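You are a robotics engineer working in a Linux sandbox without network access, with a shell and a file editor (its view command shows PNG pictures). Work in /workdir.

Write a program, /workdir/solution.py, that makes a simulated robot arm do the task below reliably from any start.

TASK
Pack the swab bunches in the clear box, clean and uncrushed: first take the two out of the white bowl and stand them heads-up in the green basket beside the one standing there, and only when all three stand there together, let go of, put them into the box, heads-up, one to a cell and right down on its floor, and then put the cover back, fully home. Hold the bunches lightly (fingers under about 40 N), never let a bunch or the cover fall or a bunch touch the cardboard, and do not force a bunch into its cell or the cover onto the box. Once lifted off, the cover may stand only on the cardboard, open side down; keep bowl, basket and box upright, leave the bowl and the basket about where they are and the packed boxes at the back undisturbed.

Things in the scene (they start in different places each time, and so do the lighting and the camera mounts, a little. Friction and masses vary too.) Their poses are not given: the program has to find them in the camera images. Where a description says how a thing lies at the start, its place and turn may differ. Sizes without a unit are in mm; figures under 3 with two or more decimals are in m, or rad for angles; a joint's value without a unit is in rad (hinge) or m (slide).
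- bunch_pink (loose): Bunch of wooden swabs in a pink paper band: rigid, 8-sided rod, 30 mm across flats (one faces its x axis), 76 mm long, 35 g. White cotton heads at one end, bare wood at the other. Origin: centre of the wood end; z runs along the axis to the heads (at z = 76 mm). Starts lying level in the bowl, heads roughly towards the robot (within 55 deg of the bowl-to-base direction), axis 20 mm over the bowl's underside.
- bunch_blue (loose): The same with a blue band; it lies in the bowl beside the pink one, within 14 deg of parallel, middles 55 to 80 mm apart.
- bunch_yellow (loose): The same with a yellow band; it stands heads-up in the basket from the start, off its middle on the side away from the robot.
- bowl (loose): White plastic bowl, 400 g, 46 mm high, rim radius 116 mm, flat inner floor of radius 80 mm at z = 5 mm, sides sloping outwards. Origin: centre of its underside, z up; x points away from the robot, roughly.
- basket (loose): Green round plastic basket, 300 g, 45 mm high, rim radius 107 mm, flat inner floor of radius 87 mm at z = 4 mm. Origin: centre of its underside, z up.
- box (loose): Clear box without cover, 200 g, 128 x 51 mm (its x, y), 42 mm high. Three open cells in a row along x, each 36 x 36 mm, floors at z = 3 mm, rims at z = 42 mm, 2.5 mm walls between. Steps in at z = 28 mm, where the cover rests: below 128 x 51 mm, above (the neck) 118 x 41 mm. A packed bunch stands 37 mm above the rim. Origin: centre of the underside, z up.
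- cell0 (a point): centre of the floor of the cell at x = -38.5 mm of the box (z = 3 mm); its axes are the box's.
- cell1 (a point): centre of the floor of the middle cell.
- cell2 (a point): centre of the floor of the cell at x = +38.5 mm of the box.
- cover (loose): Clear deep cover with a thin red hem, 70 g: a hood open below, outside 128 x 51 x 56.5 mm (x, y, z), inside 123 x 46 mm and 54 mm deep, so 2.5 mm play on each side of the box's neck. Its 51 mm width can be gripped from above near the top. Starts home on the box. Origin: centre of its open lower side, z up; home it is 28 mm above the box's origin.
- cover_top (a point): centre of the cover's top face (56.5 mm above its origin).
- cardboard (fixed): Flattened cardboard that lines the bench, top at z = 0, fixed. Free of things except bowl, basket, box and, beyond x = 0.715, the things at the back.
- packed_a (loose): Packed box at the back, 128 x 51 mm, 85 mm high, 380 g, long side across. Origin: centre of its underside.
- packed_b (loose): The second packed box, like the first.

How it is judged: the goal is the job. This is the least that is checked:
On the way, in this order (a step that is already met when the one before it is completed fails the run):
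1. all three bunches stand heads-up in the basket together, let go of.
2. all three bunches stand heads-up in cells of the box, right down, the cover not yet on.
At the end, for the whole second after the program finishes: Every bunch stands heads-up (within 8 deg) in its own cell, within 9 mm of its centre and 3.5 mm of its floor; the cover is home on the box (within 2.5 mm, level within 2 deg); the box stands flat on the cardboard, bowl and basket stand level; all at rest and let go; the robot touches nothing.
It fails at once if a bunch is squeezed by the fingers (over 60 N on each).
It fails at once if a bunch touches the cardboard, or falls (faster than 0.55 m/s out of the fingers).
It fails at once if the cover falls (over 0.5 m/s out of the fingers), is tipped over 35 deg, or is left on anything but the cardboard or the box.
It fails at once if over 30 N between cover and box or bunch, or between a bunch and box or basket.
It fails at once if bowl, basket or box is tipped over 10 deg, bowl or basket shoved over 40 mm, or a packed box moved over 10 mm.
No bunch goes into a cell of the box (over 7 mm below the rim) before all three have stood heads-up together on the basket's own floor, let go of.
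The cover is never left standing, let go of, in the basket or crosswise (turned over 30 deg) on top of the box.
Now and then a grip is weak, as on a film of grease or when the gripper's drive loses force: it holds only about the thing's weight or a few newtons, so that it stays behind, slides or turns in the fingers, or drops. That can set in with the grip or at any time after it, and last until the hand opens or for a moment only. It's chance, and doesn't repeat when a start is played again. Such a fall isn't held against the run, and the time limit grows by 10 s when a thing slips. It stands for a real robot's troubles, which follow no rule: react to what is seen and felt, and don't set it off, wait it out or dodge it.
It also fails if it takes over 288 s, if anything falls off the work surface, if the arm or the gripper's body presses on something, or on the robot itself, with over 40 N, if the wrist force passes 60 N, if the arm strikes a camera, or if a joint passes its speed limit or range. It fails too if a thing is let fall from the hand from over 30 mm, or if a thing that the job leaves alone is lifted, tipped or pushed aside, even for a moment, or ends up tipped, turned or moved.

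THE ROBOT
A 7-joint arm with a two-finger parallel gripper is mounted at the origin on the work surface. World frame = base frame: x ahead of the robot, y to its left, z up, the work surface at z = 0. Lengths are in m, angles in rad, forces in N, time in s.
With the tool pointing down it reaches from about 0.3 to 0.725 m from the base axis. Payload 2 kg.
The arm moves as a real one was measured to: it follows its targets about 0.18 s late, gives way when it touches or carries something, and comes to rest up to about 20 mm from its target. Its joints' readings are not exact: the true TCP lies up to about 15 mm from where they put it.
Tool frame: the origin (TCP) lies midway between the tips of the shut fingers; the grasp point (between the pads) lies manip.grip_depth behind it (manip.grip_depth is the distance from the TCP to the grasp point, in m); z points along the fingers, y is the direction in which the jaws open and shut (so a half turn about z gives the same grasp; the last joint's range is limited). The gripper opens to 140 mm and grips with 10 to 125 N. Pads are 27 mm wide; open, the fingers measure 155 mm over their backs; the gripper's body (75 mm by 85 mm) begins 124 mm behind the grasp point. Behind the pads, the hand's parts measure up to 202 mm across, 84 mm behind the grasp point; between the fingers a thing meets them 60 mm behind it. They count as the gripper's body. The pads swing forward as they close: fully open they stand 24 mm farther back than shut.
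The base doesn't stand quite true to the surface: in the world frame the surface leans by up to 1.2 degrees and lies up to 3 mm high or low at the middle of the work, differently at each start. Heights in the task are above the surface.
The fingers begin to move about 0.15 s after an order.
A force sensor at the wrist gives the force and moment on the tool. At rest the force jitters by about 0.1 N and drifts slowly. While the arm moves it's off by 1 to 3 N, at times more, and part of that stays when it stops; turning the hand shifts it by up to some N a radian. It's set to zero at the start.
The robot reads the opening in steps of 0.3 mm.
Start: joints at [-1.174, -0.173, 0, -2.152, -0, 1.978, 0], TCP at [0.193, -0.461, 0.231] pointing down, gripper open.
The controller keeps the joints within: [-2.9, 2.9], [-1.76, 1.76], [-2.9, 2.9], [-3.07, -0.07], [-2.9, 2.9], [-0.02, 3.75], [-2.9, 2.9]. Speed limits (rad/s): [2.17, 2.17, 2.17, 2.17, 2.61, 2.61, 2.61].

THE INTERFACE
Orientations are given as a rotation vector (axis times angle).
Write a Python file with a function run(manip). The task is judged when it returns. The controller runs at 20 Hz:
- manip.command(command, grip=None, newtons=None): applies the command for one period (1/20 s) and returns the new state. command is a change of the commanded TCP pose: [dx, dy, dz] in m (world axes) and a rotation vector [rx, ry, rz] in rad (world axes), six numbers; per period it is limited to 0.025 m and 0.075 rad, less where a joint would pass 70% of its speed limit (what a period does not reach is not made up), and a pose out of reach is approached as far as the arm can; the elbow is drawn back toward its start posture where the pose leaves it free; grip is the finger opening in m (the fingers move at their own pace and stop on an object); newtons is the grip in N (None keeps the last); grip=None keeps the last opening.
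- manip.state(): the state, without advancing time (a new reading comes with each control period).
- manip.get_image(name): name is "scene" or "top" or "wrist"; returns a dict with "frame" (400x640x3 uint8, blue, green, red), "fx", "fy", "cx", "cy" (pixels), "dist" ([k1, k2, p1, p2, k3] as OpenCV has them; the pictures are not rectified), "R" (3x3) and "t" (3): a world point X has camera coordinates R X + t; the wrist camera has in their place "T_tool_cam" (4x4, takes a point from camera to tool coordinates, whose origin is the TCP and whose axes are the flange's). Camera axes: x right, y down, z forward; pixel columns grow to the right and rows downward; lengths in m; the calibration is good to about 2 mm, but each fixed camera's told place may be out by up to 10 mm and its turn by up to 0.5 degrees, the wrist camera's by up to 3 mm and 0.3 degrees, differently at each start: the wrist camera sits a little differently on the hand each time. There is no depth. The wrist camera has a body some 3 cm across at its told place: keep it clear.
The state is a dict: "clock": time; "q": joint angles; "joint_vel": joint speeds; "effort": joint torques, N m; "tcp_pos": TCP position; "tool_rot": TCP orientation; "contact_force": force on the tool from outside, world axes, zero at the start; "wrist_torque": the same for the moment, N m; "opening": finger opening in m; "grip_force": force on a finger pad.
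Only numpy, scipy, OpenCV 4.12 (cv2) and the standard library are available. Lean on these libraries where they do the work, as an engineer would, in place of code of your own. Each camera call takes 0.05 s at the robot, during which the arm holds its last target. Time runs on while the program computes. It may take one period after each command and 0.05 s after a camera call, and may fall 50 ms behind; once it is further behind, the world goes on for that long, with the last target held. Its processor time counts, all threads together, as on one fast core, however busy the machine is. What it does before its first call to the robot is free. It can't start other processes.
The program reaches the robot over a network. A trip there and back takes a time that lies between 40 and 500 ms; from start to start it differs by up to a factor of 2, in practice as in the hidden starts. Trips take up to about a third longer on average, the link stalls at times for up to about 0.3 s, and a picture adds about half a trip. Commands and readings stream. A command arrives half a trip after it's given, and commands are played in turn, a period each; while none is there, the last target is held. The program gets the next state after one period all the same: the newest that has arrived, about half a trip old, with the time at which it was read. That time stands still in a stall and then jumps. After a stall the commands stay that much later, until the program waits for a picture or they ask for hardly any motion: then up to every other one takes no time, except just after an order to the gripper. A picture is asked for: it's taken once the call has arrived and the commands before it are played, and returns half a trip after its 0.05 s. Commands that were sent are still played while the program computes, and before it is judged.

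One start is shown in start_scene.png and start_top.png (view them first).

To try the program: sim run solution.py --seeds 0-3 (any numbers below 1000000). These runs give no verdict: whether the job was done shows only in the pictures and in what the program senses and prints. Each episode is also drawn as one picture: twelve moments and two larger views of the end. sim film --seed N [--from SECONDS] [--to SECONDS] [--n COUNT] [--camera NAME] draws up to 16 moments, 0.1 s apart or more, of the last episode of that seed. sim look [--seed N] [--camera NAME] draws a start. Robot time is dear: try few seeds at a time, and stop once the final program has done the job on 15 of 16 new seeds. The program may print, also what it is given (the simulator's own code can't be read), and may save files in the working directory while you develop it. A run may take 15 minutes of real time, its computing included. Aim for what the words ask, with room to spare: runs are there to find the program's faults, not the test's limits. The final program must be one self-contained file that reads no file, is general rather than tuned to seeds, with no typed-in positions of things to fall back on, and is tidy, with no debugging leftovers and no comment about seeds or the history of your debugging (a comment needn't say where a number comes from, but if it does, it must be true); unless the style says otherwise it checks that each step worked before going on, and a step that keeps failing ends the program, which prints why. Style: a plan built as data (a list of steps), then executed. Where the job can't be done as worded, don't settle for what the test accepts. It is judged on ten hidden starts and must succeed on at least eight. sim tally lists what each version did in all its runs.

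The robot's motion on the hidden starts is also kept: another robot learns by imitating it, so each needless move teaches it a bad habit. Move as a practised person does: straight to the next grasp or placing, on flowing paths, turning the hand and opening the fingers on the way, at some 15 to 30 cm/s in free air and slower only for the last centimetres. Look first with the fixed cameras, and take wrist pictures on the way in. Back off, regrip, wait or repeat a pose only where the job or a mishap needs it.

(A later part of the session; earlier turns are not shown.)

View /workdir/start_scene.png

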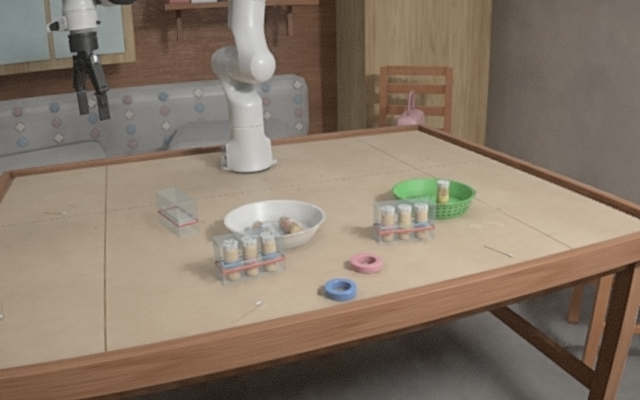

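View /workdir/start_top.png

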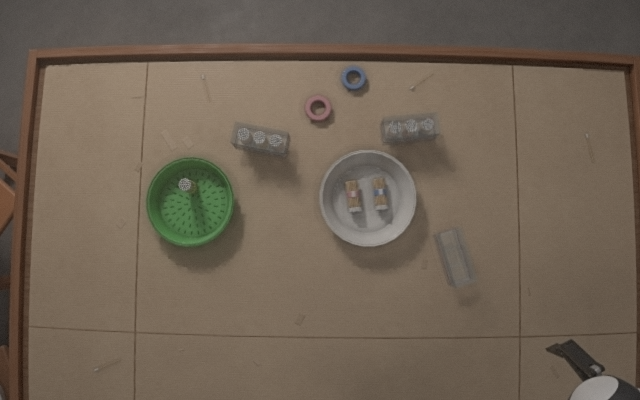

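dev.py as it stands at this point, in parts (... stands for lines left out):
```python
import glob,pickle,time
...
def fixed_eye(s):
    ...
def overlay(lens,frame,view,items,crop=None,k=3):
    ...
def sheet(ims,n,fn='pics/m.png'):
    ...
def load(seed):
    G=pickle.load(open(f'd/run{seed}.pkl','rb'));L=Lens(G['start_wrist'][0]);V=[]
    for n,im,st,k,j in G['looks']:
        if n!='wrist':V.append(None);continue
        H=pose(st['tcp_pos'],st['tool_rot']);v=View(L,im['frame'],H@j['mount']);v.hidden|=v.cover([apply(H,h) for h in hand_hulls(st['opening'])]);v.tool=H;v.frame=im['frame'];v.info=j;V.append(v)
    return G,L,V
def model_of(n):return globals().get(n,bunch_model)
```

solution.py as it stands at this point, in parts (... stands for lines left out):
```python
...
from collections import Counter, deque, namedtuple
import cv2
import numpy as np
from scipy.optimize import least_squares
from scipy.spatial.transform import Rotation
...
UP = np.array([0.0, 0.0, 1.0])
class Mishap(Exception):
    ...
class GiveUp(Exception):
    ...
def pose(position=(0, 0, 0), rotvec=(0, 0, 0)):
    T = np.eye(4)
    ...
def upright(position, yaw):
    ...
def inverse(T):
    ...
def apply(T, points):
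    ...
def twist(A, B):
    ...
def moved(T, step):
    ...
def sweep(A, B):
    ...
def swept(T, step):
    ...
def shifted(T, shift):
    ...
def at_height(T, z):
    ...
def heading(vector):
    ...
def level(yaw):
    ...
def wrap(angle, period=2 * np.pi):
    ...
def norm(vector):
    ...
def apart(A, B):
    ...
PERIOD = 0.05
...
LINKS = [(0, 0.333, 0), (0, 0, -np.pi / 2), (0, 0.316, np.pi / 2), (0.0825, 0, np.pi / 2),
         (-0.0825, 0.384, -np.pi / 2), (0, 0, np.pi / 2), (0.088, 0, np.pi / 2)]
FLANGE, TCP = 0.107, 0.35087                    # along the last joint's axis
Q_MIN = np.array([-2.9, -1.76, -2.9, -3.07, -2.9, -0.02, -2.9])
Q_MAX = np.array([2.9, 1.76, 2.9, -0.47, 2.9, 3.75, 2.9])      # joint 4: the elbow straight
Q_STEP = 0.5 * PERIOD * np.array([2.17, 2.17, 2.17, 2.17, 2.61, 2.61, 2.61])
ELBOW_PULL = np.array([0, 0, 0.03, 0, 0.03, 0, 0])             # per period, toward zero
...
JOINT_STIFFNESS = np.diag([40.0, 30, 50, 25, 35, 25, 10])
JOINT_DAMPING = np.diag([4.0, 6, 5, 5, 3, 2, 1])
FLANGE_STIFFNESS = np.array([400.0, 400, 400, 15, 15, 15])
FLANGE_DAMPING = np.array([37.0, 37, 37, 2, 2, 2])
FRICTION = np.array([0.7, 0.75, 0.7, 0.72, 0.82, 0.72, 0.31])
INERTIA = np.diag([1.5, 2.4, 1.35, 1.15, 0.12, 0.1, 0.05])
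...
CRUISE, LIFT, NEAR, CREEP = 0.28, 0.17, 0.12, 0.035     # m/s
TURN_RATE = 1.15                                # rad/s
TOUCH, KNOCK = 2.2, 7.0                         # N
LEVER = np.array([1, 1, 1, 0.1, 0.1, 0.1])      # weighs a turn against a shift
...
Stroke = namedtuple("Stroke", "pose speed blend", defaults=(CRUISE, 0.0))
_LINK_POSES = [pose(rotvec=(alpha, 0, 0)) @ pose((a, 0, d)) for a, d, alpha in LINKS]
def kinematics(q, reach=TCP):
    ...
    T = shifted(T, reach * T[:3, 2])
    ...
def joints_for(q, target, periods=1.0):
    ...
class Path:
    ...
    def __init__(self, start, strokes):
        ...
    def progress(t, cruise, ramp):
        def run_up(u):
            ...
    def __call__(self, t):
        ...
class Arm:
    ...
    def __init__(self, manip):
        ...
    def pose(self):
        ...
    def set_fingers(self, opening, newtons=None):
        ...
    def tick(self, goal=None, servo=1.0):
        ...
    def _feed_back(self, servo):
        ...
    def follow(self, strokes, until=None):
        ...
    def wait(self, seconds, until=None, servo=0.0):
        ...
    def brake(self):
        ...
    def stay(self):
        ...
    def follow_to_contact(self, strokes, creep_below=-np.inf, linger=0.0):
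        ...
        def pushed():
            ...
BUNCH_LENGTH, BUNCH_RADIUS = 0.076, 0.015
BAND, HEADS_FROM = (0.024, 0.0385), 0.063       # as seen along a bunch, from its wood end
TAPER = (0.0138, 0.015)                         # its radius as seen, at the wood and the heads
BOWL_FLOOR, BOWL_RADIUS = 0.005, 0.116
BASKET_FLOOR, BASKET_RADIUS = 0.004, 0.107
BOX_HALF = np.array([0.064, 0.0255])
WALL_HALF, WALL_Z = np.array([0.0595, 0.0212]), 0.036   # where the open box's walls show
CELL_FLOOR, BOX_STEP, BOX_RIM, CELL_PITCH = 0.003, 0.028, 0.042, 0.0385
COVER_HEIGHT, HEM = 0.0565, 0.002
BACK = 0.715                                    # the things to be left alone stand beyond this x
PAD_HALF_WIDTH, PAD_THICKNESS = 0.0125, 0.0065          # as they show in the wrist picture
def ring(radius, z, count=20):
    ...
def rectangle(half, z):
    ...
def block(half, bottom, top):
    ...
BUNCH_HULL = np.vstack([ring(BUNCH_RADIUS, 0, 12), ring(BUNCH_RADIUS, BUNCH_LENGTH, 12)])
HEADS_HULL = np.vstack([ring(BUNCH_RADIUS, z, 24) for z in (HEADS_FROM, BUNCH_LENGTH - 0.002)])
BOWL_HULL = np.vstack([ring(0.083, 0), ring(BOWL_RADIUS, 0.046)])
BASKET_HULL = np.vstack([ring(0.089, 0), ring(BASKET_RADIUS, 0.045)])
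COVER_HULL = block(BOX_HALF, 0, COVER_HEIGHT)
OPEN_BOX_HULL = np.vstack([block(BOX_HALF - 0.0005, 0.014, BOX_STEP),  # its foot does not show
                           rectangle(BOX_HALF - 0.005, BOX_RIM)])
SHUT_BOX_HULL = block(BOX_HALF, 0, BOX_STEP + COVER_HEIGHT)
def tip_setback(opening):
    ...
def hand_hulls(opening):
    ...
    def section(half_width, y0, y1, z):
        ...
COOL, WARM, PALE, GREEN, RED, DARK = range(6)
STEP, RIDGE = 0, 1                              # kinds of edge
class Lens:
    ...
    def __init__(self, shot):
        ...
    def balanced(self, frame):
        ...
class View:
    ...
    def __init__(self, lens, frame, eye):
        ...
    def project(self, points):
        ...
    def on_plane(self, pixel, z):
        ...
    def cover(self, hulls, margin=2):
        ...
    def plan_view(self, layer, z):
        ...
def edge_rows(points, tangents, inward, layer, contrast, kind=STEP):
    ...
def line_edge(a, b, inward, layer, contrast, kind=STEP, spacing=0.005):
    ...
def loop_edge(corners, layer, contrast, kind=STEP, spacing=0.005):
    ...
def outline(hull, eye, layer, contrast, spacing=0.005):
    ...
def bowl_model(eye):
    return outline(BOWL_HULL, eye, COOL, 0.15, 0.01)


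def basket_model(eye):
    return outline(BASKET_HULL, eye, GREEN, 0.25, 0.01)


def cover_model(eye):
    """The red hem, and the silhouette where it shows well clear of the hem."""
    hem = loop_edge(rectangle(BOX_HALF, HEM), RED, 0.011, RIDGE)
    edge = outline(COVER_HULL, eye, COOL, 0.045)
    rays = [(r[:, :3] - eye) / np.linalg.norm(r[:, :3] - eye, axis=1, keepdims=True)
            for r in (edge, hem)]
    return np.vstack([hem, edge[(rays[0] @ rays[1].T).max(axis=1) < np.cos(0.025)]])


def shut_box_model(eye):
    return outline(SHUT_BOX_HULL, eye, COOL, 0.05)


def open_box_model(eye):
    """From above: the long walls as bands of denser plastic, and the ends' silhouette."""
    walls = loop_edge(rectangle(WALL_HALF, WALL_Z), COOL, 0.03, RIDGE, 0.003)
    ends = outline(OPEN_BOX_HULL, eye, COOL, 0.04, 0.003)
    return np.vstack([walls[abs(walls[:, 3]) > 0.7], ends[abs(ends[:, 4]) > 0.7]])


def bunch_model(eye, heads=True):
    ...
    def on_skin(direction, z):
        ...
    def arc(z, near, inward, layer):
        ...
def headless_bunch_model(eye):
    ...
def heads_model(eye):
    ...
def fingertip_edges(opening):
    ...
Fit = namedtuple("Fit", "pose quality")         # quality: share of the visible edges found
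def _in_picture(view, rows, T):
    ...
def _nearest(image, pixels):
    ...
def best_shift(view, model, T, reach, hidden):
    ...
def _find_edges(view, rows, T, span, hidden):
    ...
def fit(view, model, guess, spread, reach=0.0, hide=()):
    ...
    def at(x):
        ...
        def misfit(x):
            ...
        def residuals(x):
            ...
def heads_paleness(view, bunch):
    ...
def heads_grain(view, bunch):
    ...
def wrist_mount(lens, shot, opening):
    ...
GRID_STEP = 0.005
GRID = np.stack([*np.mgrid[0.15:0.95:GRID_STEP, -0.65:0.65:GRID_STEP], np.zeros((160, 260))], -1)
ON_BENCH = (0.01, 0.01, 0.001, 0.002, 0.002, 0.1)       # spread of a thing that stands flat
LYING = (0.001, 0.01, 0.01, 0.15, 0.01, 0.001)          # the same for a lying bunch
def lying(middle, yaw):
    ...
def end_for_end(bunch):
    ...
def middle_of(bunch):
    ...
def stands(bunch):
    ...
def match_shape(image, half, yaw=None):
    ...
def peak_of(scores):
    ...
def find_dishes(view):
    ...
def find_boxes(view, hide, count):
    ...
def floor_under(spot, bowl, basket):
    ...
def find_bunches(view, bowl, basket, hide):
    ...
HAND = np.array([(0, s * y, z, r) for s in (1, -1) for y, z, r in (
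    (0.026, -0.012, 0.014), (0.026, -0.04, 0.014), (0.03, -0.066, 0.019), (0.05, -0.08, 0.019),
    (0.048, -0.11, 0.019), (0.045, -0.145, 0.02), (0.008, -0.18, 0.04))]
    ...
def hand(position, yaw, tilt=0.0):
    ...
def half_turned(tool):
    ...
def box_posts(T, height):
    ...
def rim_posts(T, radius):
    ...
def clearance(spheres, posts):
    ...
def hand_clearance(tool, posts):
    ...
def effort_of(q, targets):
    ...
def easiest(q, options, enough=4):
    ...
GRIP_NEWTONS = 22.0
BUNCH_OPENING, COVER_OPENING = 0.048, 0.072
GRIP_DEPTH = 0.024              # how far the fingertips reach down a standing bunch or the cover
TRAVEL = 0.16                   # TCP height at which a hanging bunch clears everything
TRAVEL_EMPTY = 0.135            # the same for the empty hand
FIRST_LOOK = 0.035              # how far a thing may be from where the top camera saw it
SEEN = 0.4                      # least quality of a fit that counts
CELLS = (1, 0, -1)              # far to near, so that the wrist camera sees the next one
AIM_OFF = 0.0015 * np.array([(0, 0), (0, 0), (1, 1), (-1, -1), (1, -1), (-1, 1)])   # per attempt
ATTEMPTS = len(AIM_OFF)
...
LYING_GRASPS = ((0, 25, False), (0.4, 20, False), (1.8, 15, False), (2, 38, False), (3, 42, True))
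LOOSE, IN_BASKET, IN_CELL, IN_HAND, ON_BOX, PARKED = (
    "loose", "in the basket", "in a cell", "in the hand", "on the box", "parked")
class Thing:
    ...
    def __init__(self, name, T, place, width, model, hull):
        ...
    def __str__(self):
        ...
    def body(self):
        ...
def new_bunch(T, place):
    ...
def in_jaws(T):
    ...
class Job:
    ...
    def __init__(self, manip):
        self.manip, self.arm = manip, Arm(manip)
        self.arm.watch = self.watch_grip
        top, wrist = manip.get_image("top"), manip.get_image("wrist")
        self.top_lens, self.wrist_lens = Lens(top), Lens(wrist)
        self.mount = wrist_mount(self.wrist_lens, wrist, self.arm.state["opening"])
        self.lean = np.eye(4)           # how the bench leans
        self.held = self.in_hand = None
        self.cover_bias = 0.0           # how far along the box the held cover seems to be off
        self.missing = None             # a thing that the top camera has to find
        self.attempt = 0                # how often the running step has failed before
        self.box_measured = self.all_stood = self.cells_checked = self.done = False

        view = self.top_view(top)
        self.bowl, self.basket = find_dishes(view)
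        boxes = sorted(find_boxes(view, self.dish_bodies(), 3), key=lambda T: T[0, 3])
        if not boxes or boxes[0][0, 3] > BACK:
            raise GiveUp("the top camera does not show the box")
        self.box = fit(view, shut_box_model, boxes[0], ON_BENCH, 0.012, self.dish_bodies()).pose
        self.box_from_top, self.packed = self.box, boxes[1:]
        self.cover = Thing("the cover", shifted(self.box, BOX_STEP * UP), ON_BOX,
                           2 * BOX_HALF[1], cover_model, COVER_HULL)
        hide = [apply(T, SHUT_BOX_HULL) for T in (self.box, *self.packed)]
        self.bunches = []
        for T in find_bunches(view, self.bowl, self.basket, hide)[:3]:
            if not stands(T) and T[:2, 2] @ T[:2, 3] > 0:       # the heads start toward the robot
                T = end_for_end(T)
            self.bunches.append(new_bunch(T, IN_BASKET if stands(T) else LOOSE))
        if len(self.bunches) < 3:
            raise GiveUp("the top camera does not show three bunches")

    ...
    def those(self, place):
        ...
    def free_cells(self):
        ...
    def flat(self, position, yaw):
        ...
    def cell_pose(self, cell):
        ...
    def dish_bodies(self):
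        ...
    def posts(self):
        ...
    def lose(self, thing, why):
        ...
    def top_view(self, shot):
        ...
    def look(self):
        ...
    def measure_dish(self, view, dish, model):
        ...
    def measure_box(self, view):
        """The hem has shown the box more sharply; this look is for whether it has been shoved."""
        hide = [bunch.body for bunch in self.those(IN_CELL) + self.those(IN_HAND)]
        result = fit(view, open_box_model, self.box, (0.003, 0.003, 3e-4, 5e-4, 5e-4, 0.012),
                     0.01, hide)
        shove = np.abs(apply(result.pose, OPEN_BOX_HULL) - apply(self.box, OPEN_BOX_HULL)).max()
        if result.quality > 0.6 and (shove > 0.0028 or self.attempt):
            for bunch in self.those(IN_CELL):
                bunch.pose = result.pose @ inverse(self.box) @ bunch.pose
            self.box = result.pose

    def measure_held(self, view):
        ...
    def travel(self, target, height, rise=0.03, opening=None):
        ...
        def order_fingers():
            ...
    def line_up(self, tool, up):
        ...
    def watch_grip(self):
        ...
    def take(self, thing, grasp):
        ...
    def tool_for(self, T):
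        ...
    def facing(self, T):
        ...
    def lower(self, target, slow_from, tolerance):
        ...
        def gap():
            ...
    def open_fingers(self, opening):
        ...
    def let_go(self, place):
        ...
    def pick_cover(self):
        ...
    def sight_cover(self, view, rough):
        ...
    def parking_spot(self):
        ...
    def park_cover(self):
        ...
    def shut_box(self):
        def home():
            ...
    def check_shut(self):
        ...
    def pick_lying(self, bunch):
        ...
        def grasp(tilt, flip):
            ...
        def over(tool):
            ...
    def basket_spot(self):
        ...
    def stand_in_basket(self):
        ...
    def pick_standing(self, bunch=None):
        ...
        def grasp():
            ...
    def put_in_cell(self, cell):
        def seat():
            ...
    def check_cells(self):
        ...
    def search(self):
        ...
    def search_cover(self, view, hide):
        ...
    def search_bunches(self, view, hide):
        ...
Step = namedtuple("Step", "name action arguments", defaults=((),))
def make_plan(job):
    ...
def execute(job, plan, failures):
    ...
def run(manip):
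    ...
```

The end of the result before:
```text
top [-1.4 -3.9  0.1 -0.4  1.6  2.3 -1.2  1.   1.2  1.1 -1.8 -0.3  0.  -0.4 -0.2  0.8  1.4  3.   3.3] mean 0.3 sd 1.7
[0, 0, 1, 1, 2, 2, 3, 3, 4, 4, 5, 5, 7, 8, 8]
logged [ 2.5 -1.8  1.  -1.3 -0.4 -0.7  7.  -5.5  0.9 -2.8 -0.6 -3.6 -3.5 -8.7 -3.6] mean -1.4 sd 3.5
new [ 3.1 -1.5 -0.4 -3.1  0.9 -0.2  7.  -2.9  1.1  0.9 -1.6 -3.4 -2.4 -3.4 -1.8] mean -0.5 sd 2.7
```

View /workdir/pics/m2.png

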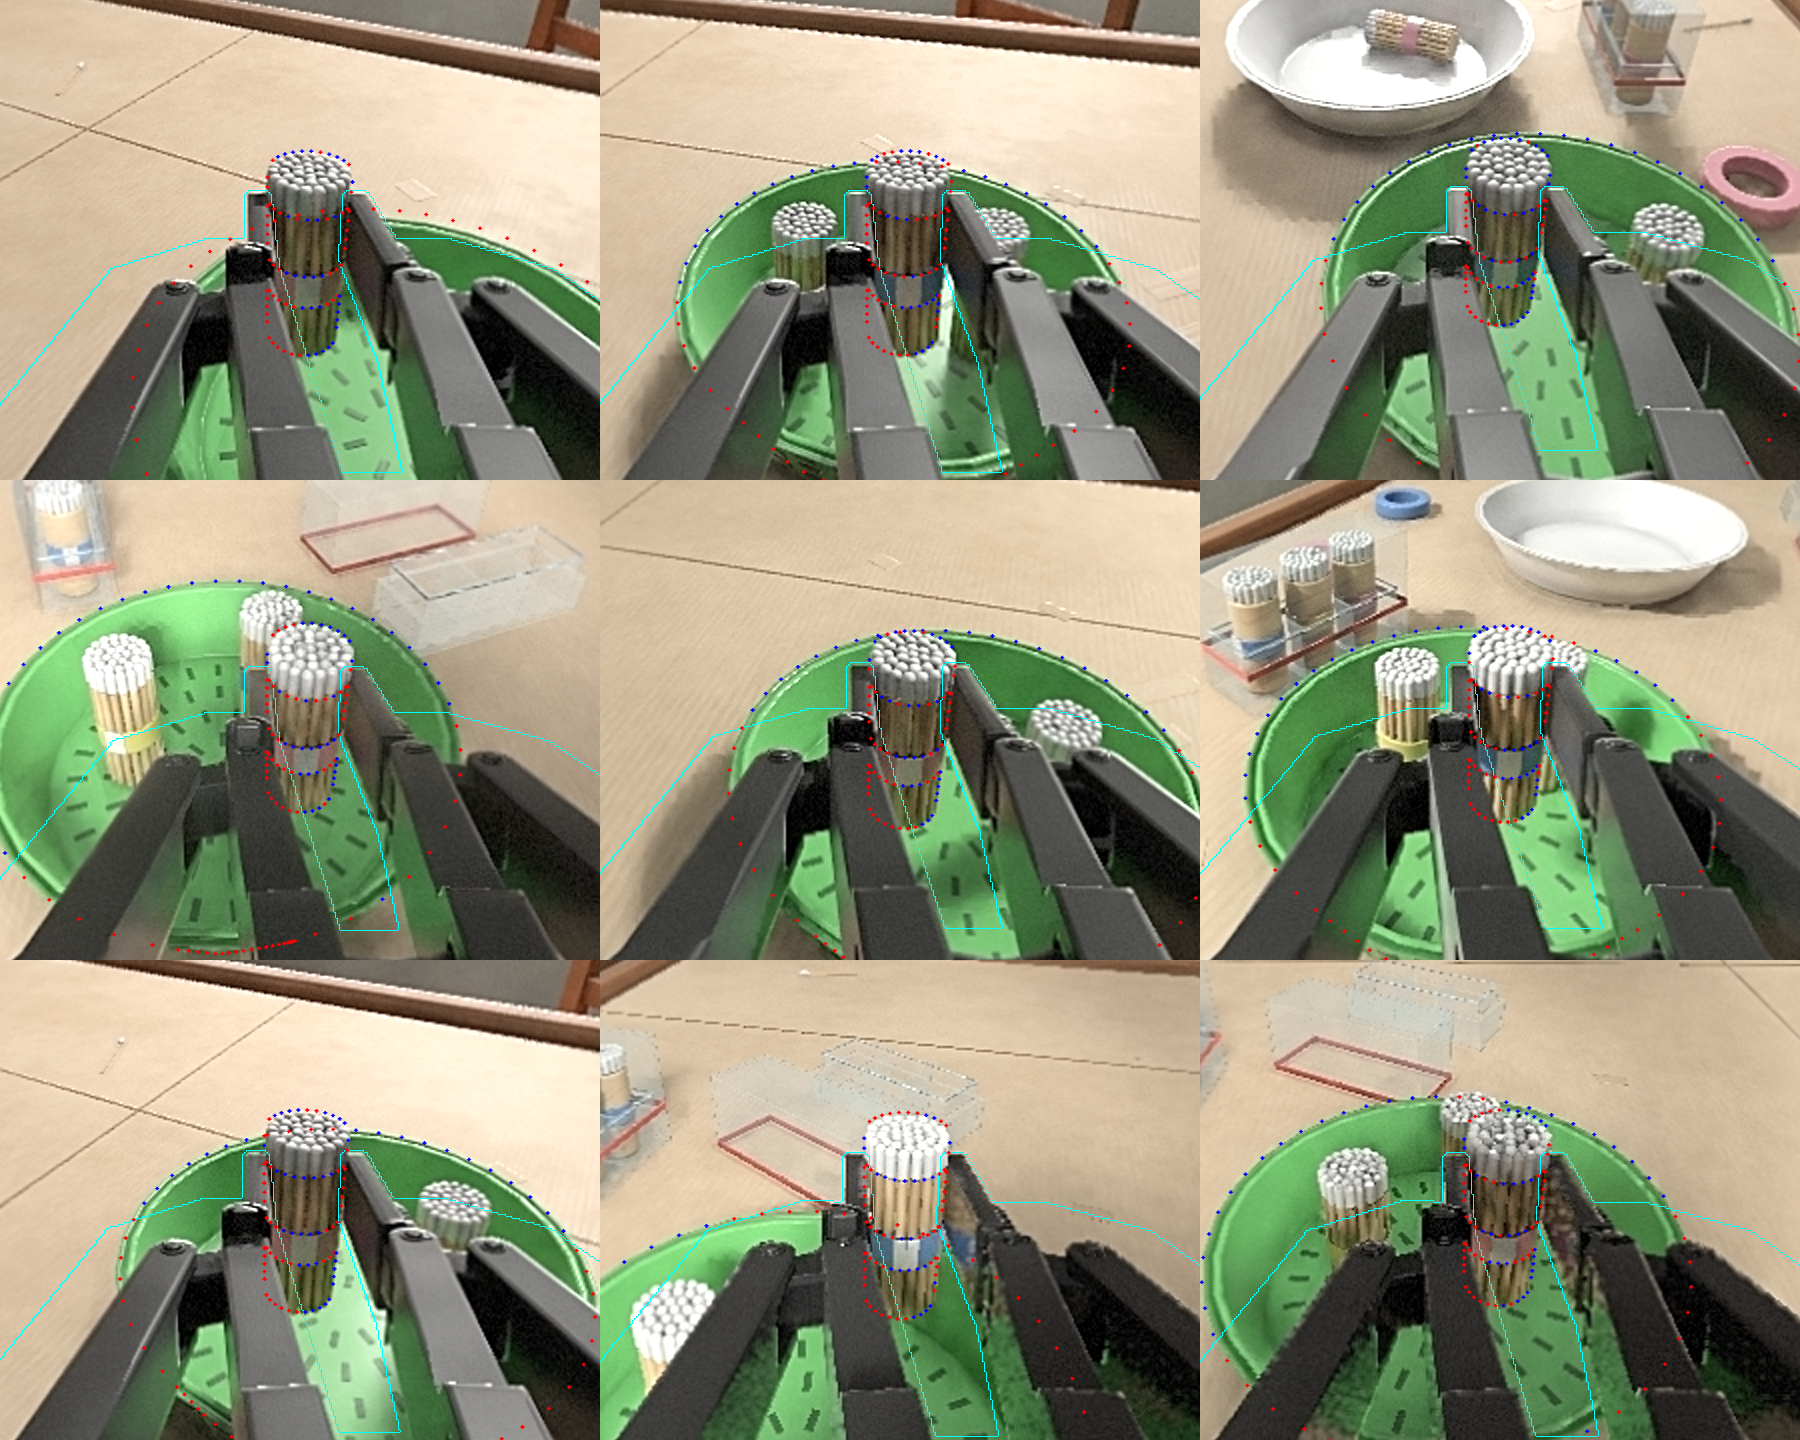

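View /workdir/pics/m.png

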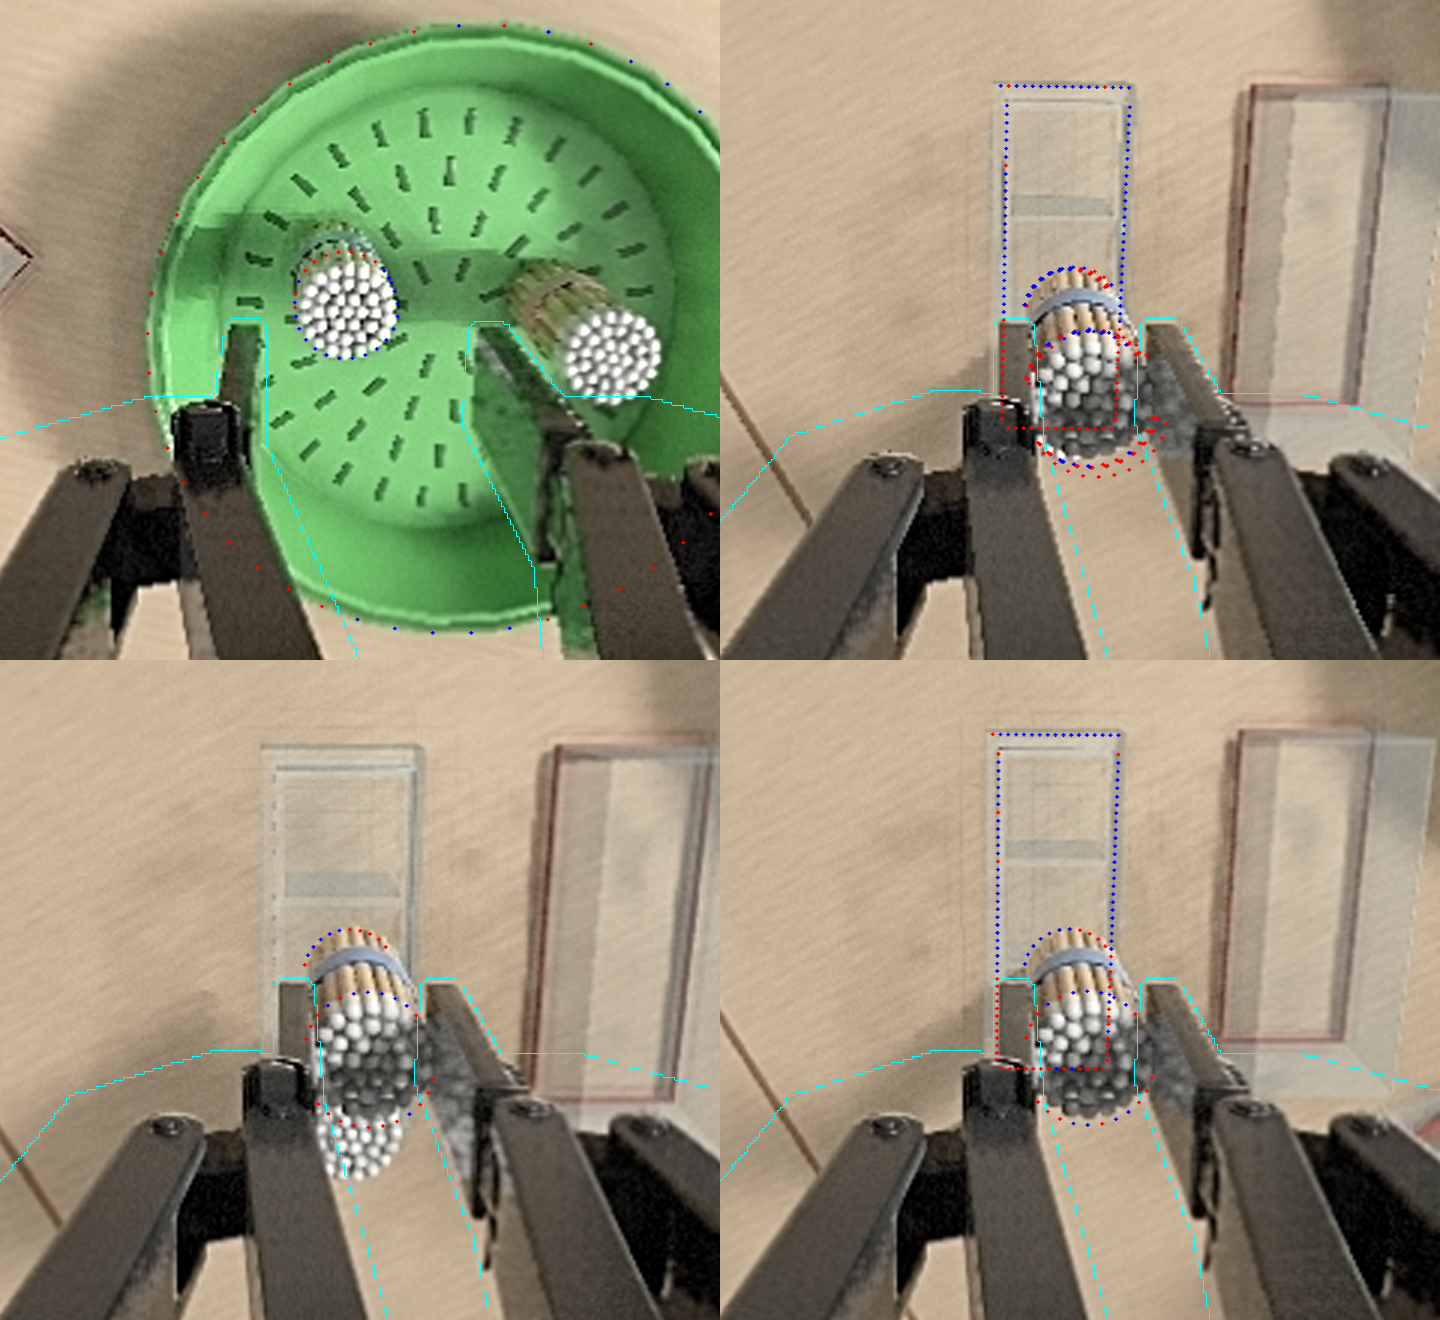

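```bash
cd /workdir && cat > t17.py <<'E'
exec(open('t15.py').read().split("D=[]")[0])
def hem(eye):return loop_edge(rectangle(BOX_HALF, HEM), RED, 0.011, RIDGE)
O=[]
for seed in (0,1,2,4,5,8):
    G,L,V=load(seed);F=[f for f in G['fits'] if f[1]=='cover_model'];H=[h for h in holds(G) if G['ticks'][h[0]][1]['opening']>.04]
    at=[P(G,H[0][0]+2),V[F[1][0]].tool,P(G,H[0][1]),V[F[3][0]].tool,P(G,H[1][1])]
    print(seed,'mount',(twist(np.array(G['start_wrist'][0]['T_tool_cam']),V[0].info['mount'])*1e3).round(1))
    for m in (cover_model,hem):
        s=''
        for f,T in zip(F,at):
            r=fit(V[f[0]],m,f[6],(.003,.003,.003,.02,.02,.02));R=inverse(T)@r.pose
            s+=' | %s roll %.0f'%((R[:3,3]*1e3).round(1),R[1,2]*1e3)
        print('   ',s)
    if seed in(0,5):
      for f in F[:3]:
        v=V[f[0]];c=np.int32(v.project(apply(f[6],[[0,0,0]]))[0]);O.append(overlay(L,v.frame,v,[(cover_model,f[6])],(c[0]-45,c[1]-90,c[0]+55,c[1]+70),6))
sheet(O,3)
E
timeout 200 python3 t17.py
```

View /workdir/pics/m.png

```text
0 mount [-1.4  1.  -0.2  0.1  0.  -0.2]
     | [-0.9 -0.4 32.5] roll -1 | [-0.  -0.7 33.6] roll 5 | [-0.9  2.5 33.4] roll -15 | [-0.4 -0.4 34.8] roll 1 | [-2.8  0.3 34.2] roll 1
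     | [-0.9 -0.4 32.3] roll 6 | [-0.2 -0.7 32.9] roll 2 | [-0.9  2.6 32.9] roll 3 | [-0.6 -0.2 33.3] roll 5 | [-2.8  0.4 32.6] roll 6
1 mount [-0.8 -1.8 -0.7  0.1 -0.1 -0. ]
     | [-0.7 -0.7 32.9] roll -6 | [ 0.1 -0.3 32.6] roll -0 | [-2.   1.6 30.3] roll -5 | [ 0.6 -0.4 34.3] roll 2 | [-0.8 -0.4 33.2] roll -1
     | [-0.7 -0.7 33.6] roll 2 | [-0.1 -0.2 31.8] roll -2 | [-2.   1.6 30.6] roll 0 | [ 0.5 -0.3 34. ] roll 0 | [-0.8 -0.3 32.6] roll 2
2 mount [-1.9  0.7 -1.1 -0.8  0.3 -2. ]
     | [-0.9 -0.3 31.9] roll 0 | [-1.2 -0.7 32.5] roll 3 | [ 0.3  1.6 31.7] roll -9 | [-2.  -0.7 36.4] roll 4 | [-4.5  1.1 36.2] roll 1
     | [-0.9 -0.4 31.4] roll 6 | [-1.4 -0.4 31.2] roll 5 | [ 0.3  1.7 31. ] roll 5 | [-2.3 -0.3 34.4] roll 6 | [-4.5  1.1 36.1] roll 0
4 mount [ 0.8  0.3 -3.2  0.1  0.2  0. ]
     | [-0.4 -0.5 32. ] roll -3 | [ 1.  -0.4 32.7] roll -3 | [-0.6  1.9 31.4] roll -14 | [ 0.9 -0.1 35.6] roll -3 | [-1.9 -0.  34.4] roll -3
     | [-0.4 -0.4 31.7] roll -0 | [ 0.9 -0.2 32. ] roll 4 | [-0.5  1.9 32. ] roll -3 | [ 0.7  0.  34.8] roll 3 | [-1.8  0.  33.9] roll -3
5 mount [ 2.3  0.9 -1.8 -0.7  0.1 -2. ]
     | [-0.6 -0.8 32.6] roll 2 | [ 1.8 -1.2 34.6] roll 9 | [ 1.   2.1 32.3] roll 1 | [-0.2 -0.8 37.4] roll 5 | [-3.6 -0.7 35.3] roll 5
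     | [-0.6 -0.8 32.6] roll 3 | [ 1.1 -1.2 34.1] roll -1 | [ 1.   2.  33.1] roll 1 | [-0.4 -0.8 36.3] roll 8 | [-3.6 -0.7 34.9] roll 8
Traceback (most recent call last):
  File "/workdir/t17.py", line 6, in <module>
    at=[P(G,H[0][0]+2),V[F[1][0]].tool,P(G,H[0][1]),V[F[3][0]].tool,P(G,H[1][1])]
                                                                        ~^^^
IndexError: list index out of range
```

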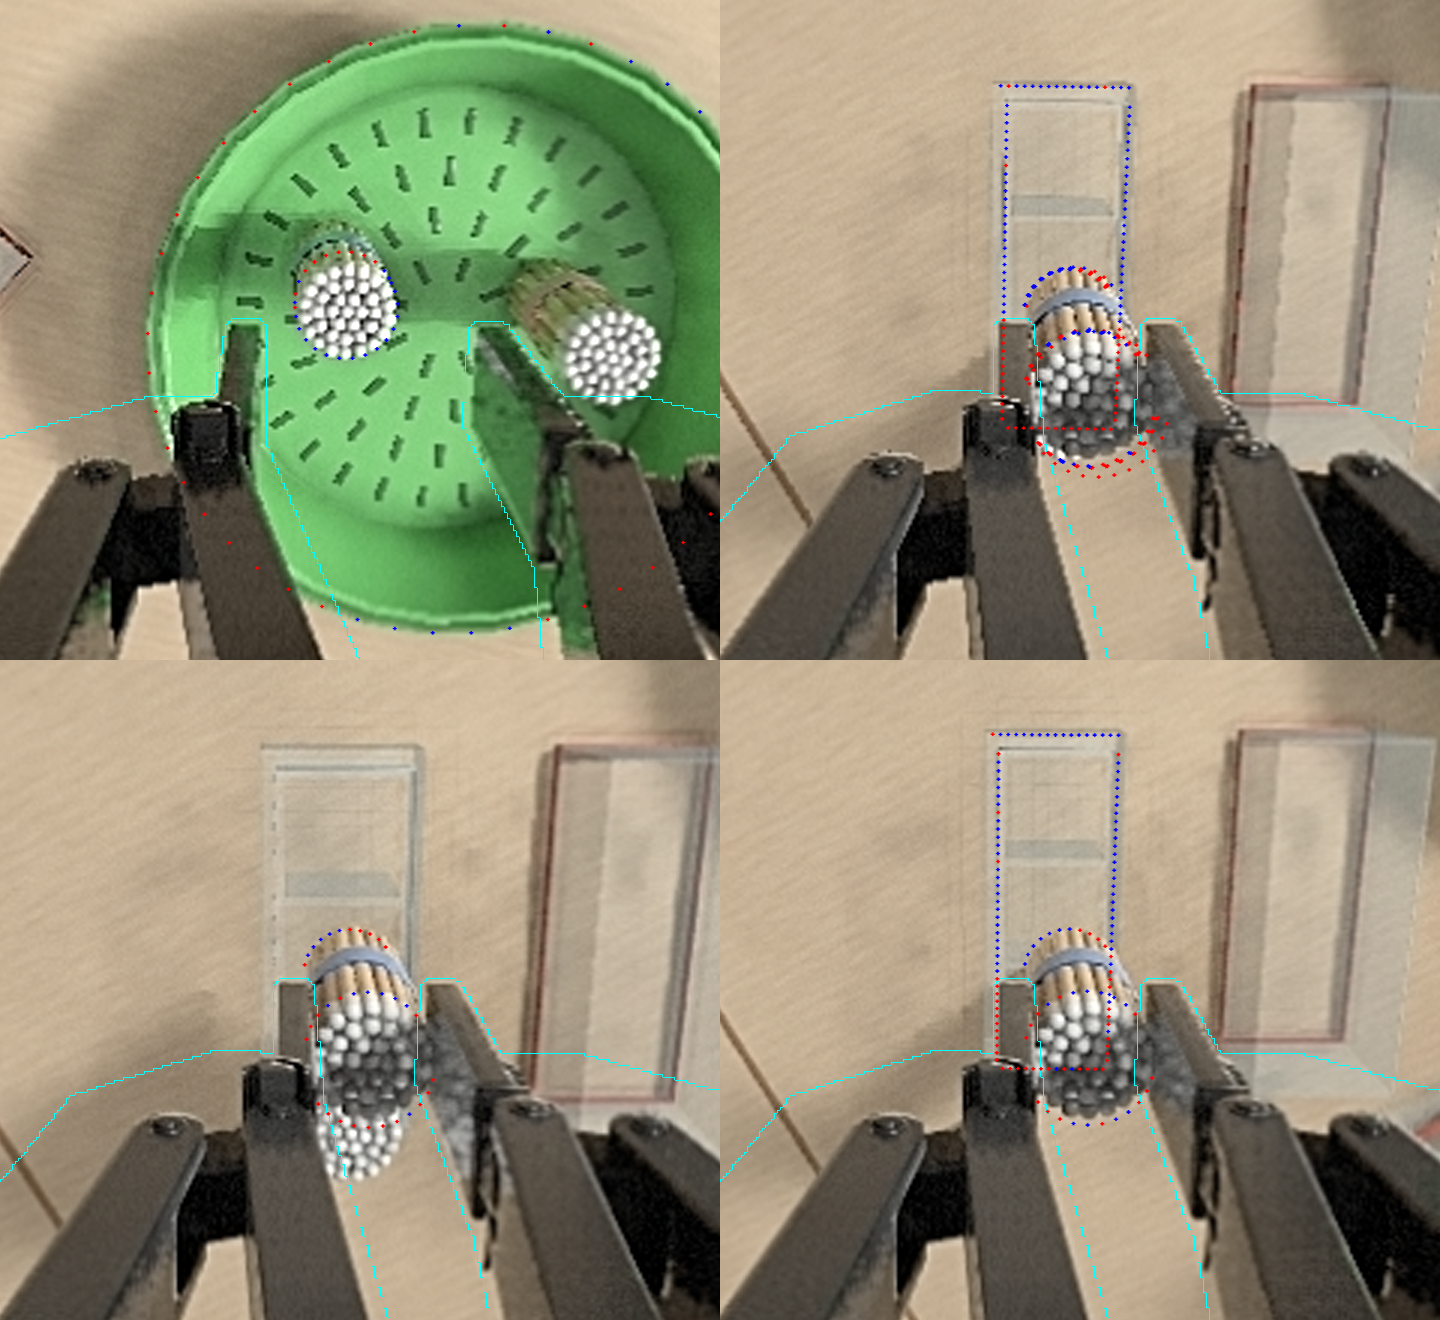

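```bash
cd /workdir && cat > t18.py <<'E'
exec(open('t15.py').read().split("D=[]")[0])
def hem(eye):return loop_edge(rectangle(BOX_HALF, HEM), RED, 0.011, RIDGE)
for seed in (0,1,2,4,5):
    G,L,V=load(seed);F=[f for f in G['fits'] if f[1]=='cover_model'];H=[h for h in holds(G) if G['ticks'][h[0]][1]['opening']>.04]
    rel=P(G,H[0][1])@inverse(V[F[1][0]].tool)@half_turned(F[1][6]);box=F[0][6]
    print(seed,'side',apply(inverse(box),rel[:3,3]).round(2))
    for f in [f for f in G['fits'] if f[1]=='open_box_model']+[F[2]]:
        r=fit(V[f[0]],hem,rel,(.003,.003,.001,.002,.002,.02),.008);k=G['looks'][f[0]][3];st=G['looks'][f[0]][2]
        T=V[f[0]].tool
        print('    ',(twist(np.eye(4),inverse(rel)@r.pose)[[0,1,2,5]]*1e3).round(1),round(r.quality,2),'q',st['q'][[0,2,4]].round(2),'moved',(twist(P(G,k-1),T)[:3]*1e3).round(1),(twist(T,P(G,k))[:3]*1e3).round(1),'qd',st['joint_vel'].round(2))
    for i in range(H[0][1]-6,H[0][1]+22,3):print('          ',(twist(P(G,H[0][1]),P(G,i))[:3]*1e3).round(1),G['ticks'][i][1]['contact_force'].round(1),round(G['ticks'][i][1]['opening'],3)) if seed in(0,4) else 0
E
timeout 200 python3 t18.py
```

```text
0 side [ 0.   -0.1  -0.03]
     [ 1.4 -4.1  0.4 -2.2] 0.93 q [-0.38 -0.06 -0.01] moved [-8.6 -8.1  0.1] [-0.   0.1 -0. ] qd [ 0.   -0.02  0.   -0.03  0.    0.02 -0.01]
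     [ 1.5 -3.3  0.8 -0.8] 0.94 q [-0.32 -0.15 -0.01] moved [-0.4 -1.1  1.2] [ 0.   0.1 -0. ] qd [-0.   -0.02 -0.   -0.03  0.01  0.02 -0.01]
     [ 1.  -3.8  0.5 -1.8] 1.0 q [-0.37 -0.13 -0.03] moved [-2.1 -2.8  3.7] [-0.4 -0.4 -0. ] qd [-0.02 -0.03  0.   -0.03 -0.01  0.02 -0.  ]
     [ 0.2 -2.6  0.4 -0.5] 1.0 q [-0.44 -0.02 -0.01] moved [ 2.9 -0.6  3.3] [-0.6  0.3 -0.1] qd [ 0.    0.   -0.    0.01  0.   -0.06  0.  ]
     [-0.7 -2.9 -0.2 -3.4] 0.96 q [-0.55 -0.07  0.01] moved [ 0.3  0.  -2.1] [ 0.2 -0.2 -0. ] qd [-0.    0.   -0.   -0.    0.    0.03 -0.01]
           [-0.6  0.2  3.8] [-2.9 -1.1 -0.5] 0.05
           [-0.1 -0.   0. ] [-2.5 -0.3  4. ] 0.05
           [0. 0. 0.] [-3.1 -0.3  4.4] 0.05
           [ 0.2 -0.2 -0.5] [-2.8 -0.8  0.1] 0.071
           [ 0.2 -0.1 -0.8] [-2.4 -0.8  0.2] 0.071
           [ 0.3 -0.1  0.8] [-2.6 -0.2 -1.6] 0.071
           [-0.  -0.1 15.6] [-1.8 -0.6 -0.9] 0.071
           [ 1.7 -1.3 41.6] [-1.9 -1.1 -0. ] 0.071
           [ 2.8  3.3 66.6] [-3.6 -1.7 -1.5] 0.071
           [ 5.9 22.5 87.3] [-1.4 -1.3  0.5] 0.048
1 side [ 0.   -0.1  -0.03]
     [ 0.8 -4.1  0.6 -2.3] 0.97 q [ 0.   -0.34  0.04] moved [  2.9 -10.1   0.3] [ 0.4  0.8 -0.3] qd [-0.06  0.01  0.08  0.01 -0.   -0.   -0.  ]
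     [ 0.  -3.4  0.9 -0.6] 0.99 q [-0.06 -0.31 -0.  ] moved [ 0.8 -1.5 -0. ] [ 0.1  0.3 -0.4] qd [-0.06  0.02  0.07  0.01  0.    0.   -0.  ]
     [ 0.2 -3.8  0.3 -3.1] 0.98 q [-0.1  -0.31 -0.03] moved [ 1.5 -3.3  0.5] [ 0.1  0.3 -0.3] qd [-0.05  0.02  0.06  0.01  0.01 -0.    0.  ]
     [-1.4 -2.6  0.8  0.3] 0.97 q [-0.3  -0.07 -0.02] moved [3.4 1.4 2.9] [-0.7  0.2 -0.2] qd [-0.    0.    0.    0.01  0.   -0.06  0.  ]
     [-1.8 -1.6  0.3  2.5] 0.79 q [-0.42 -0.08  0.01] moved [ 0.5  0.3 -5. ] [ 0.4 -0.2  0.1] qd [-0.   -0.    0.    0.    0.    0.02  0.  ]
2 side [ 0.    0.1  -0.03]
     [-0.6 -5.7 -0.4 -6.1] 0.99 q [-0.35 -0.1   0.01] moved [-7.6 -7.5  0.3] [-0.   0.1 -0.1] qd [ 0.   -0.01 -0.   -0.03 -0.    0.02 -0.  ]
     [-0.4 -4.9  0.1 -7.7] 0.94 q [-0.29 -0.16  0.01] moved [-4.6 -6.9  1.8] [-0.   0.1 -0. ] qd [-0.   -0.02  0.   -0.02  0.01  0.02  0.  ]
     [-0.3 -4.4  0.1 -2.5] 1.0 q [-0.34 -0.12 -0.01] moved [-3.1 -2.4  2.5] [-0.1  0.  -0.2] qd [ 0.   -0.02  0.   -0.04 -0.    0.04 -0.  ]
     [-2.6 -5.   0.  -6.1] 1.0 q [-0.4  -0.05 -0.  ] moved [ 8.2 -3.5  7.5] [-1.   0.  -0.2] qd [-0.01  0.    0.   -0.   -0.   -0.04  0.  ]
     [ 1.6 -2.   0.2 -3.6] 0.94 q [-0.32  0.05 -0.02] moved [ 0.4 -0.3 -4.8] [ 0.3 -0.1  0.1] qd [-0.    0.   -0.    0.    0.    0.02  0.  ]
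4 side [ 0.   -0.1  -0.03]
     [ 0.7 -3.8  0.5 -2.4] 0.92 q [-0.13 -0.11 -0.01] moved [-6.1 -1.1 -0.3] [-0.1 -0.  -0.1] qd [-0.   -0.03 -0.   -0.05 -0.01  0.05  0.  ]
     [ 0.6 -3.4  0.8 -2.8] 1.0 q [-0.19 -0.09 -0.02] moved [-3.7 -1.9  0.5] [-0.  0.  0.] qd [-0.   -0.02  0.   -0.03 -0.01  0.03 -0.  ]
     [ 0.3 -2.8  0.6 -5.9] 1.0 q [-0.24 -0.09 -0.03] moved [-6.  -1.2  0.1] [0.  0.  0.1] qd [-0.   -0.03  0.   -0.04 -0.01  0.04 -0.  ]
     [-0.9 -1.7  0.5 -4.5] 0.95 q [-0.28  0.   -0.02] moved [1.1 0.2 3.8] [-0.8  0.2  0.2] qd [ 0.   -0.    0.    0.01  0.   -0.06  0.01]
     [-1.4 -2.1 -0.3 -6.9] 0.76 q [-0.37 -0.05 -0.01] moved [-0.3  0.5 -3. ] [0. 0. 0.] qd [-0.    0.   -0.    0.    0.    0.   -0.01]
           [-0.5  0.1  0.8] [ 1.4 -0.2  0.5] 0.05
           [-0.  0.  0.] [0.9 1.  4.7] 0.05
           [0. 0. 0.] [0.7 0.9 4.2] 0.05
           [ 0.1 -0.6 -0.5] [ 1.9 -0.1 -0.2] 0.071
           [-0.  -0.9 -0.6] [ 1.9  0.3 -0.1] 0.071
           [-0.2 -0.9  2. ] [ 1.4 -0.5 -2.1] 0.071
           [ 0.1 -1.5 19.4] [2.4 0.4 0.1] 0.071
           [ 2.2 -1.5 47.2] [ 0.5 -0.6  0.1] 0.071
           [ 3.6  6.4 70.2] [ 0.5 -2.8 -0.3] 0.071
           [ 2.9 31.9 87.2] [ 1.7 -1.2  0.2] 0.049
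5 side [ 0.    0.1  -0.03]
     [-3.4 -4.4 -0.5 -8.5] 0.94 q [-0.2  -0.33  0.04] moved [ 0.6 -1.1  0.8] [ 0.2  0.4 -0.1] qd [-0.06  0.    0.08 -0.    0.   -0.   -0.  ]
     [ -2.9  -4.7  -0.2 -10.5] 0.88 q [-0.25 -0.32  0.01] moved [ 0.2 -1.8  0.9] [-0.   0.2 -0.4] qd [-0.07  0.01  0.07  0.    0.   -0.   -0.  ]
     [-3.7 -4.9 -0.2 -8.6] 0.98 q [-0.31 -0.31 -0.02] moved [ -3.3 -13.8   1. ] [-0.1  0.2 -0.4] qd [-0.04  0.01  0.04 -0.    0.01 -0.   -0.  ]
     [-4.9 -3.1 -0.1 -8.8] 0.98 q [-0.54 -0.1   0.  ] moved [-1.3  0.8  0.6] [-0.3  0.2  0.2] qd [-0.03 -0.01  0.03  0.   -0.   -0.04  0.  ]
     [ 0.4 -2.5 -0.2 -0.8] 0.94 q [-0.46  0.04  0.  ] moved [ 1.4 -0.6 -0.2] [ 0.3 -0.2  0.1] qd [ 0.    0.   -0.    0.   -0.    0.03  0.  ]
```

```bash
cd /workdir && cat > t19.py <<'E'
exec(open('t15.py').read().split("D=[]")[0])
def hem(eye):return loop_edge(rectangle(BOX_HALF, HEM), RED, 0.011, RIDGE)
for seed in (0,1,2,3,4,5,8):
    G,L,V=load(seed);F=[f for f in G['fits'] if f[1]=='cover_model'];H=[h for h in holds(G) if G['ticks'][h[0]][1]['opening']>.04]
    i=[i for i,t in enumerate(G['ticks']) if t[1]['grip_force']>10 and t[1]['clock']<9 and t[1]['opening']>.045][-1]
    rel=P(G,i)@inverse(V[F[1][0]].tool)@half_turned(F[1][6])
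    print(seed)
    for f in [f for f in G['fits'] if f[1]=='open_box_model']+F[2:3]:
        r=fit(V[f[0]],hem,rel,(.003,.003,.001,.002,.002,.02),.008);k=G['looks'][f[0]][3];st=G['looks'][f[0]][2]
        T=V[f[0]].tool;c=apply(inverse(T),r.pose[:3,3]);vel=(apply(kinematics(st['q']+.01*st['joint_vel'])[0],c)-apply(kinematics(st['q'])[0],c))*100@rel[:3,:3]
        print('    ',(apply(inverse(rel),r.pose[:3,3])[:2]*1e3).round(1),'vel',(vel*1e3).round(),'moved',((apply(T,c)-apply(P(G,k-1),c))@rel[:3,:3]*1e3).round(1),round(st['clock']-G['ticks'][k-1][1]['clock'],2),'slide',G['ticks'][k-1][3].round(),st['q'][[0,2]].round(2))
E
timeout 200 python3 t19.py
```

```text
0
     [ 1.4 -4.1] vel [ 4.  3. -1.] moved [-7.4 -8.2 -0.2] 0.31 slide [-1. -1.  0. -1.  1.  1. -1.] [-0.38 -0.06]
     [ 1.5 -3.3] vel [3. 1. 0.] moved [ 0.4 -1.2  1.2] 0.16 slide [-1. -1.  1. -1.  1.  1. -1.] [-0.32 -0.15]
     [ 1.  -3.8] vel [ -6. -10.   3.] moved [-0.8 -3.2  4.3] 0.24 slide [-1. -1.  1. -1. -1.  1. -1.] [-0.37 -0.13]
     [ 0.2 -2.6] vel [-21.  10.  -4.] moved [ 2.7 -0.6  3.2] 0.17 slide [-0.  0.  1.  1. -1. -1.  1.] [-0.44 -0.02]
     [-0.7 -2.9] vel [ 8. -7.  0.] moved [ 0.3  0.1 -2.1] 0.16 slide [-1.  1.  1. -1.  1.  1. -1.] [-0.55 -0.07]
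1
     [ 0.8 -4.1] vel [14.  9. -5.] moved [ -0.3 -10.6   0.2] 0.26 slide [-1.  1.  1.  1. -1. -1.  0.] [ 0.   -0.34]
     [ 0.  -3.4] vel [ 6.  7. -7.] moved [ 0.2 -1.7  0. ] 0.16 slide [-1.  1.  1.  1.  0. -1. -0.] [-0.06 -0.31]
     [ 0.2 -3.8] vel [ 6.  5. -7.] moved [ 0.2 -3.9  0.6] 0.17 slide [-1.  1.  1.  1.  1. -1. -1.] [-0.1  -0.31]
     [-1.4 -2.6] vel [-20.  16.  -7.] moved [3.5 0.4 2.8] 0.17 slide [-0.  1.  1.  1. -1. -1.  1.] [-0.3  -0.07]
     [-1.8 -1.6] vel [ 7. -6.  4.] moved [ 0.5  0.4 -5. ] 0.18 slide [-1.  1.  1. -1. -0.  1. -1.] [-0.42 -0.08]
2
     [-0.6 -5.7] vel [-0.  0. -2.] moved [-2.7 -8.9  0.2] 0.32 slide [-1. -1.  1. -1.  1.  1. -1.] [-0.35 -0.1 ]
     [-0.4 -4.9] vel [3. 5. 2.] moved [ 0.6 -7.7  2. ] 0.26 slide [-1. -1.  0. -1.  1.  1.  1.] [-0.29 -0.16]
     [-0.3 -4.4] vel [ 2.  1. -1.] moved [-0.8 -3.3  2.8] 0.25 slide [-1. -1.  1. -1. -1.  1. -1.] [-0.34 -0.12]
     [-2.6 -5. ] vel [-21.  -3.  -4.] moved [ 9.1 -0.6  7.3] 0.24 slide [-1.  0.  1.  1. -1. -1.  1.] [-0.4  -0.05]
     [ 1.6 -2. ] vel [10.  0.  2.] moved [ 0.4 -0.2 -4.8] 0.24 slide [ 1.  1. -1. -1. -1.  1.  1.] [-0.32  0.05]
3
     [ 0.7 -3.8] vel [ 7.  6. -0.] moved [-0.5 -3.   1.2] 0.23 slide [-1.  0.  1.  0. -0.  1. -0.] [-0.1  -0.23]
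     [-1.5 -2.7] vel [-10.  10.  -5.] moved [-1.6  0.4  4.5] 0.22 slide [-1. -1.  1.  1. -1. -1.  1.] [-0.23 -0.11]
     [-1.4 -2.1] vel [-12.   9.  -3.] moved [0.1 1.4 3.5] 0.23 slide [-1. -1.  1.  1. -1. -1.  1.] [-0.28 -0.06]
     [-0.4 -2.9] vel [-6.  9. -3.] moved [-0.6  0.9  3.3] 0.21 slide [-1. -1.  1.  1. -1. -1. -1.] [-0.32 -0.03]
     [-0.8 -2.4] vel [-9. 12. -4.] moved [0.9 0.6 4.3] 0.23 slide [-1. -1.  1.  1. -1. -1.  1.] [-0.32 -0.02]
     [-0.6 -2.9] vel [-9.  7. -1.] moved [-0.9  0.7  3.1] 0.22 slide [-1. -1.  1.  1. -1. -1.  1.] [-0.33 -0.02]
4
     [ 0.7 -3.8] vel [-0. -4. -1.] moved [-3.9  0.3 -0.2] 0.2 slide [-1. -1.  1. -1. -1.  1. -1.] [-0.13 -0.11]
     [ 0.6 -3.4] vel [ 3. -2.  3.] moved [-2.2 -0.7  0.7] 0.21 slide [-1. -1.  0. -1. -1.  1. -1.] [-0.19 -0.09]
     [ 0.3 -2.8] vel [ 3. -3.  5.] moved [-4.7  0.9  0.6] 0.21 slide [-1. -1.  0. -1. -1.  1. -1.] [-0.24 -0.09]
     [-0.9 -1.7] vel [-18.  13.  -3.] moved [0.4 0.1 3.6] 0.2 slide [ 1.  0.  1.  1. -1. -1.  1.] [-0.28  0.  ]
     [-1.4 -2.1] vel [ 0. -3.  0.] moved [-0.1  0.9 -3. ] 0.2 slide [-1.  1.  1.  0.  1.  0. -1.] [-0.37 -0.05]
5
     [-3.4 -4.4] vel [ 4.  9. -1.] moved [ 0.5 -1.3  0.6] 0.17 slide [-1.  0.  1.  1. -0.  1. -0.] [-0.2  -0.33]
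     [-2.9 -4.7] vel [-1.  5. -5.] moved [ 0.1 -2.   0.7] 0.17 slide [-1.  1.  1.  1.  1.  0. -1.] [-0.25 -0.32]
     [-3.7 -4.9] vel [-2.  4. -5.] moved [ -3.3 -13.7   1. ] 0.29 slide [-1.  1.  1.  1.  1.  0. -1.] [-0.31 -0.31]
     [-4.9 -3.1] vel [-10.  10.   3.] moved [-1.6  1.4  0.7] 0.17 slide [-1. -1.  1.  1. -1. -1.  1.] [-0.54 -0.1 ]
     [ 0.4 -2.5] vel [10. -8.  3.] moved [ 1.6 -1.2 -0.3] 0.17 slide [ 1.  1. -1. -1.  1.  1.  1.] [-0.46  0.04]
8
     [ 1.1 -4.4] vel [13. 19.  5.] moved [ 4.4 -2.9  0.1] 0.21 slide [-1.  1.  1.  1. -1. -1.  1.] [-0.31 -0.24]
     [ 0.9 -4.9] vel [3. 0. 3.] moved [ 5.8 -3.6  0. ] 0.21 slide [-1.  1.  1.  1.  0. -1.  1.] [-0.4  -0.12]
     [-4. -6.] vel [-18.  -5.  -4.] moved [-5.5 -2.7 -2.1] 0.21 slide [-1. -0.  1.  0. -1. -1.  0.] [-0.43 -0.09]
     [ 0.2 -4.3] vel [3. 1. 0.] moved [ 3.6 -3.1  0.4] 0.21 slide [-1.  1.  1.  1.  0. -1. -0.] [-0.37 -0.15]
     [-2.1 -4. ] vel [-17.  -2.  -4.] moved [-2.1 -0.4  5.1] 0.21 slide [-1. -1.  1.  1. -1. -1.  1.] [-0.45 -0.07]
     [ 1.4 -1.8] vel [ 6. -0.  2.] moved [ 0.8 -0.5 -2.8] 0.21 slide [ 1.  1. -1. -1. -0.  1.  1.] [-0.35  0.  ]
```

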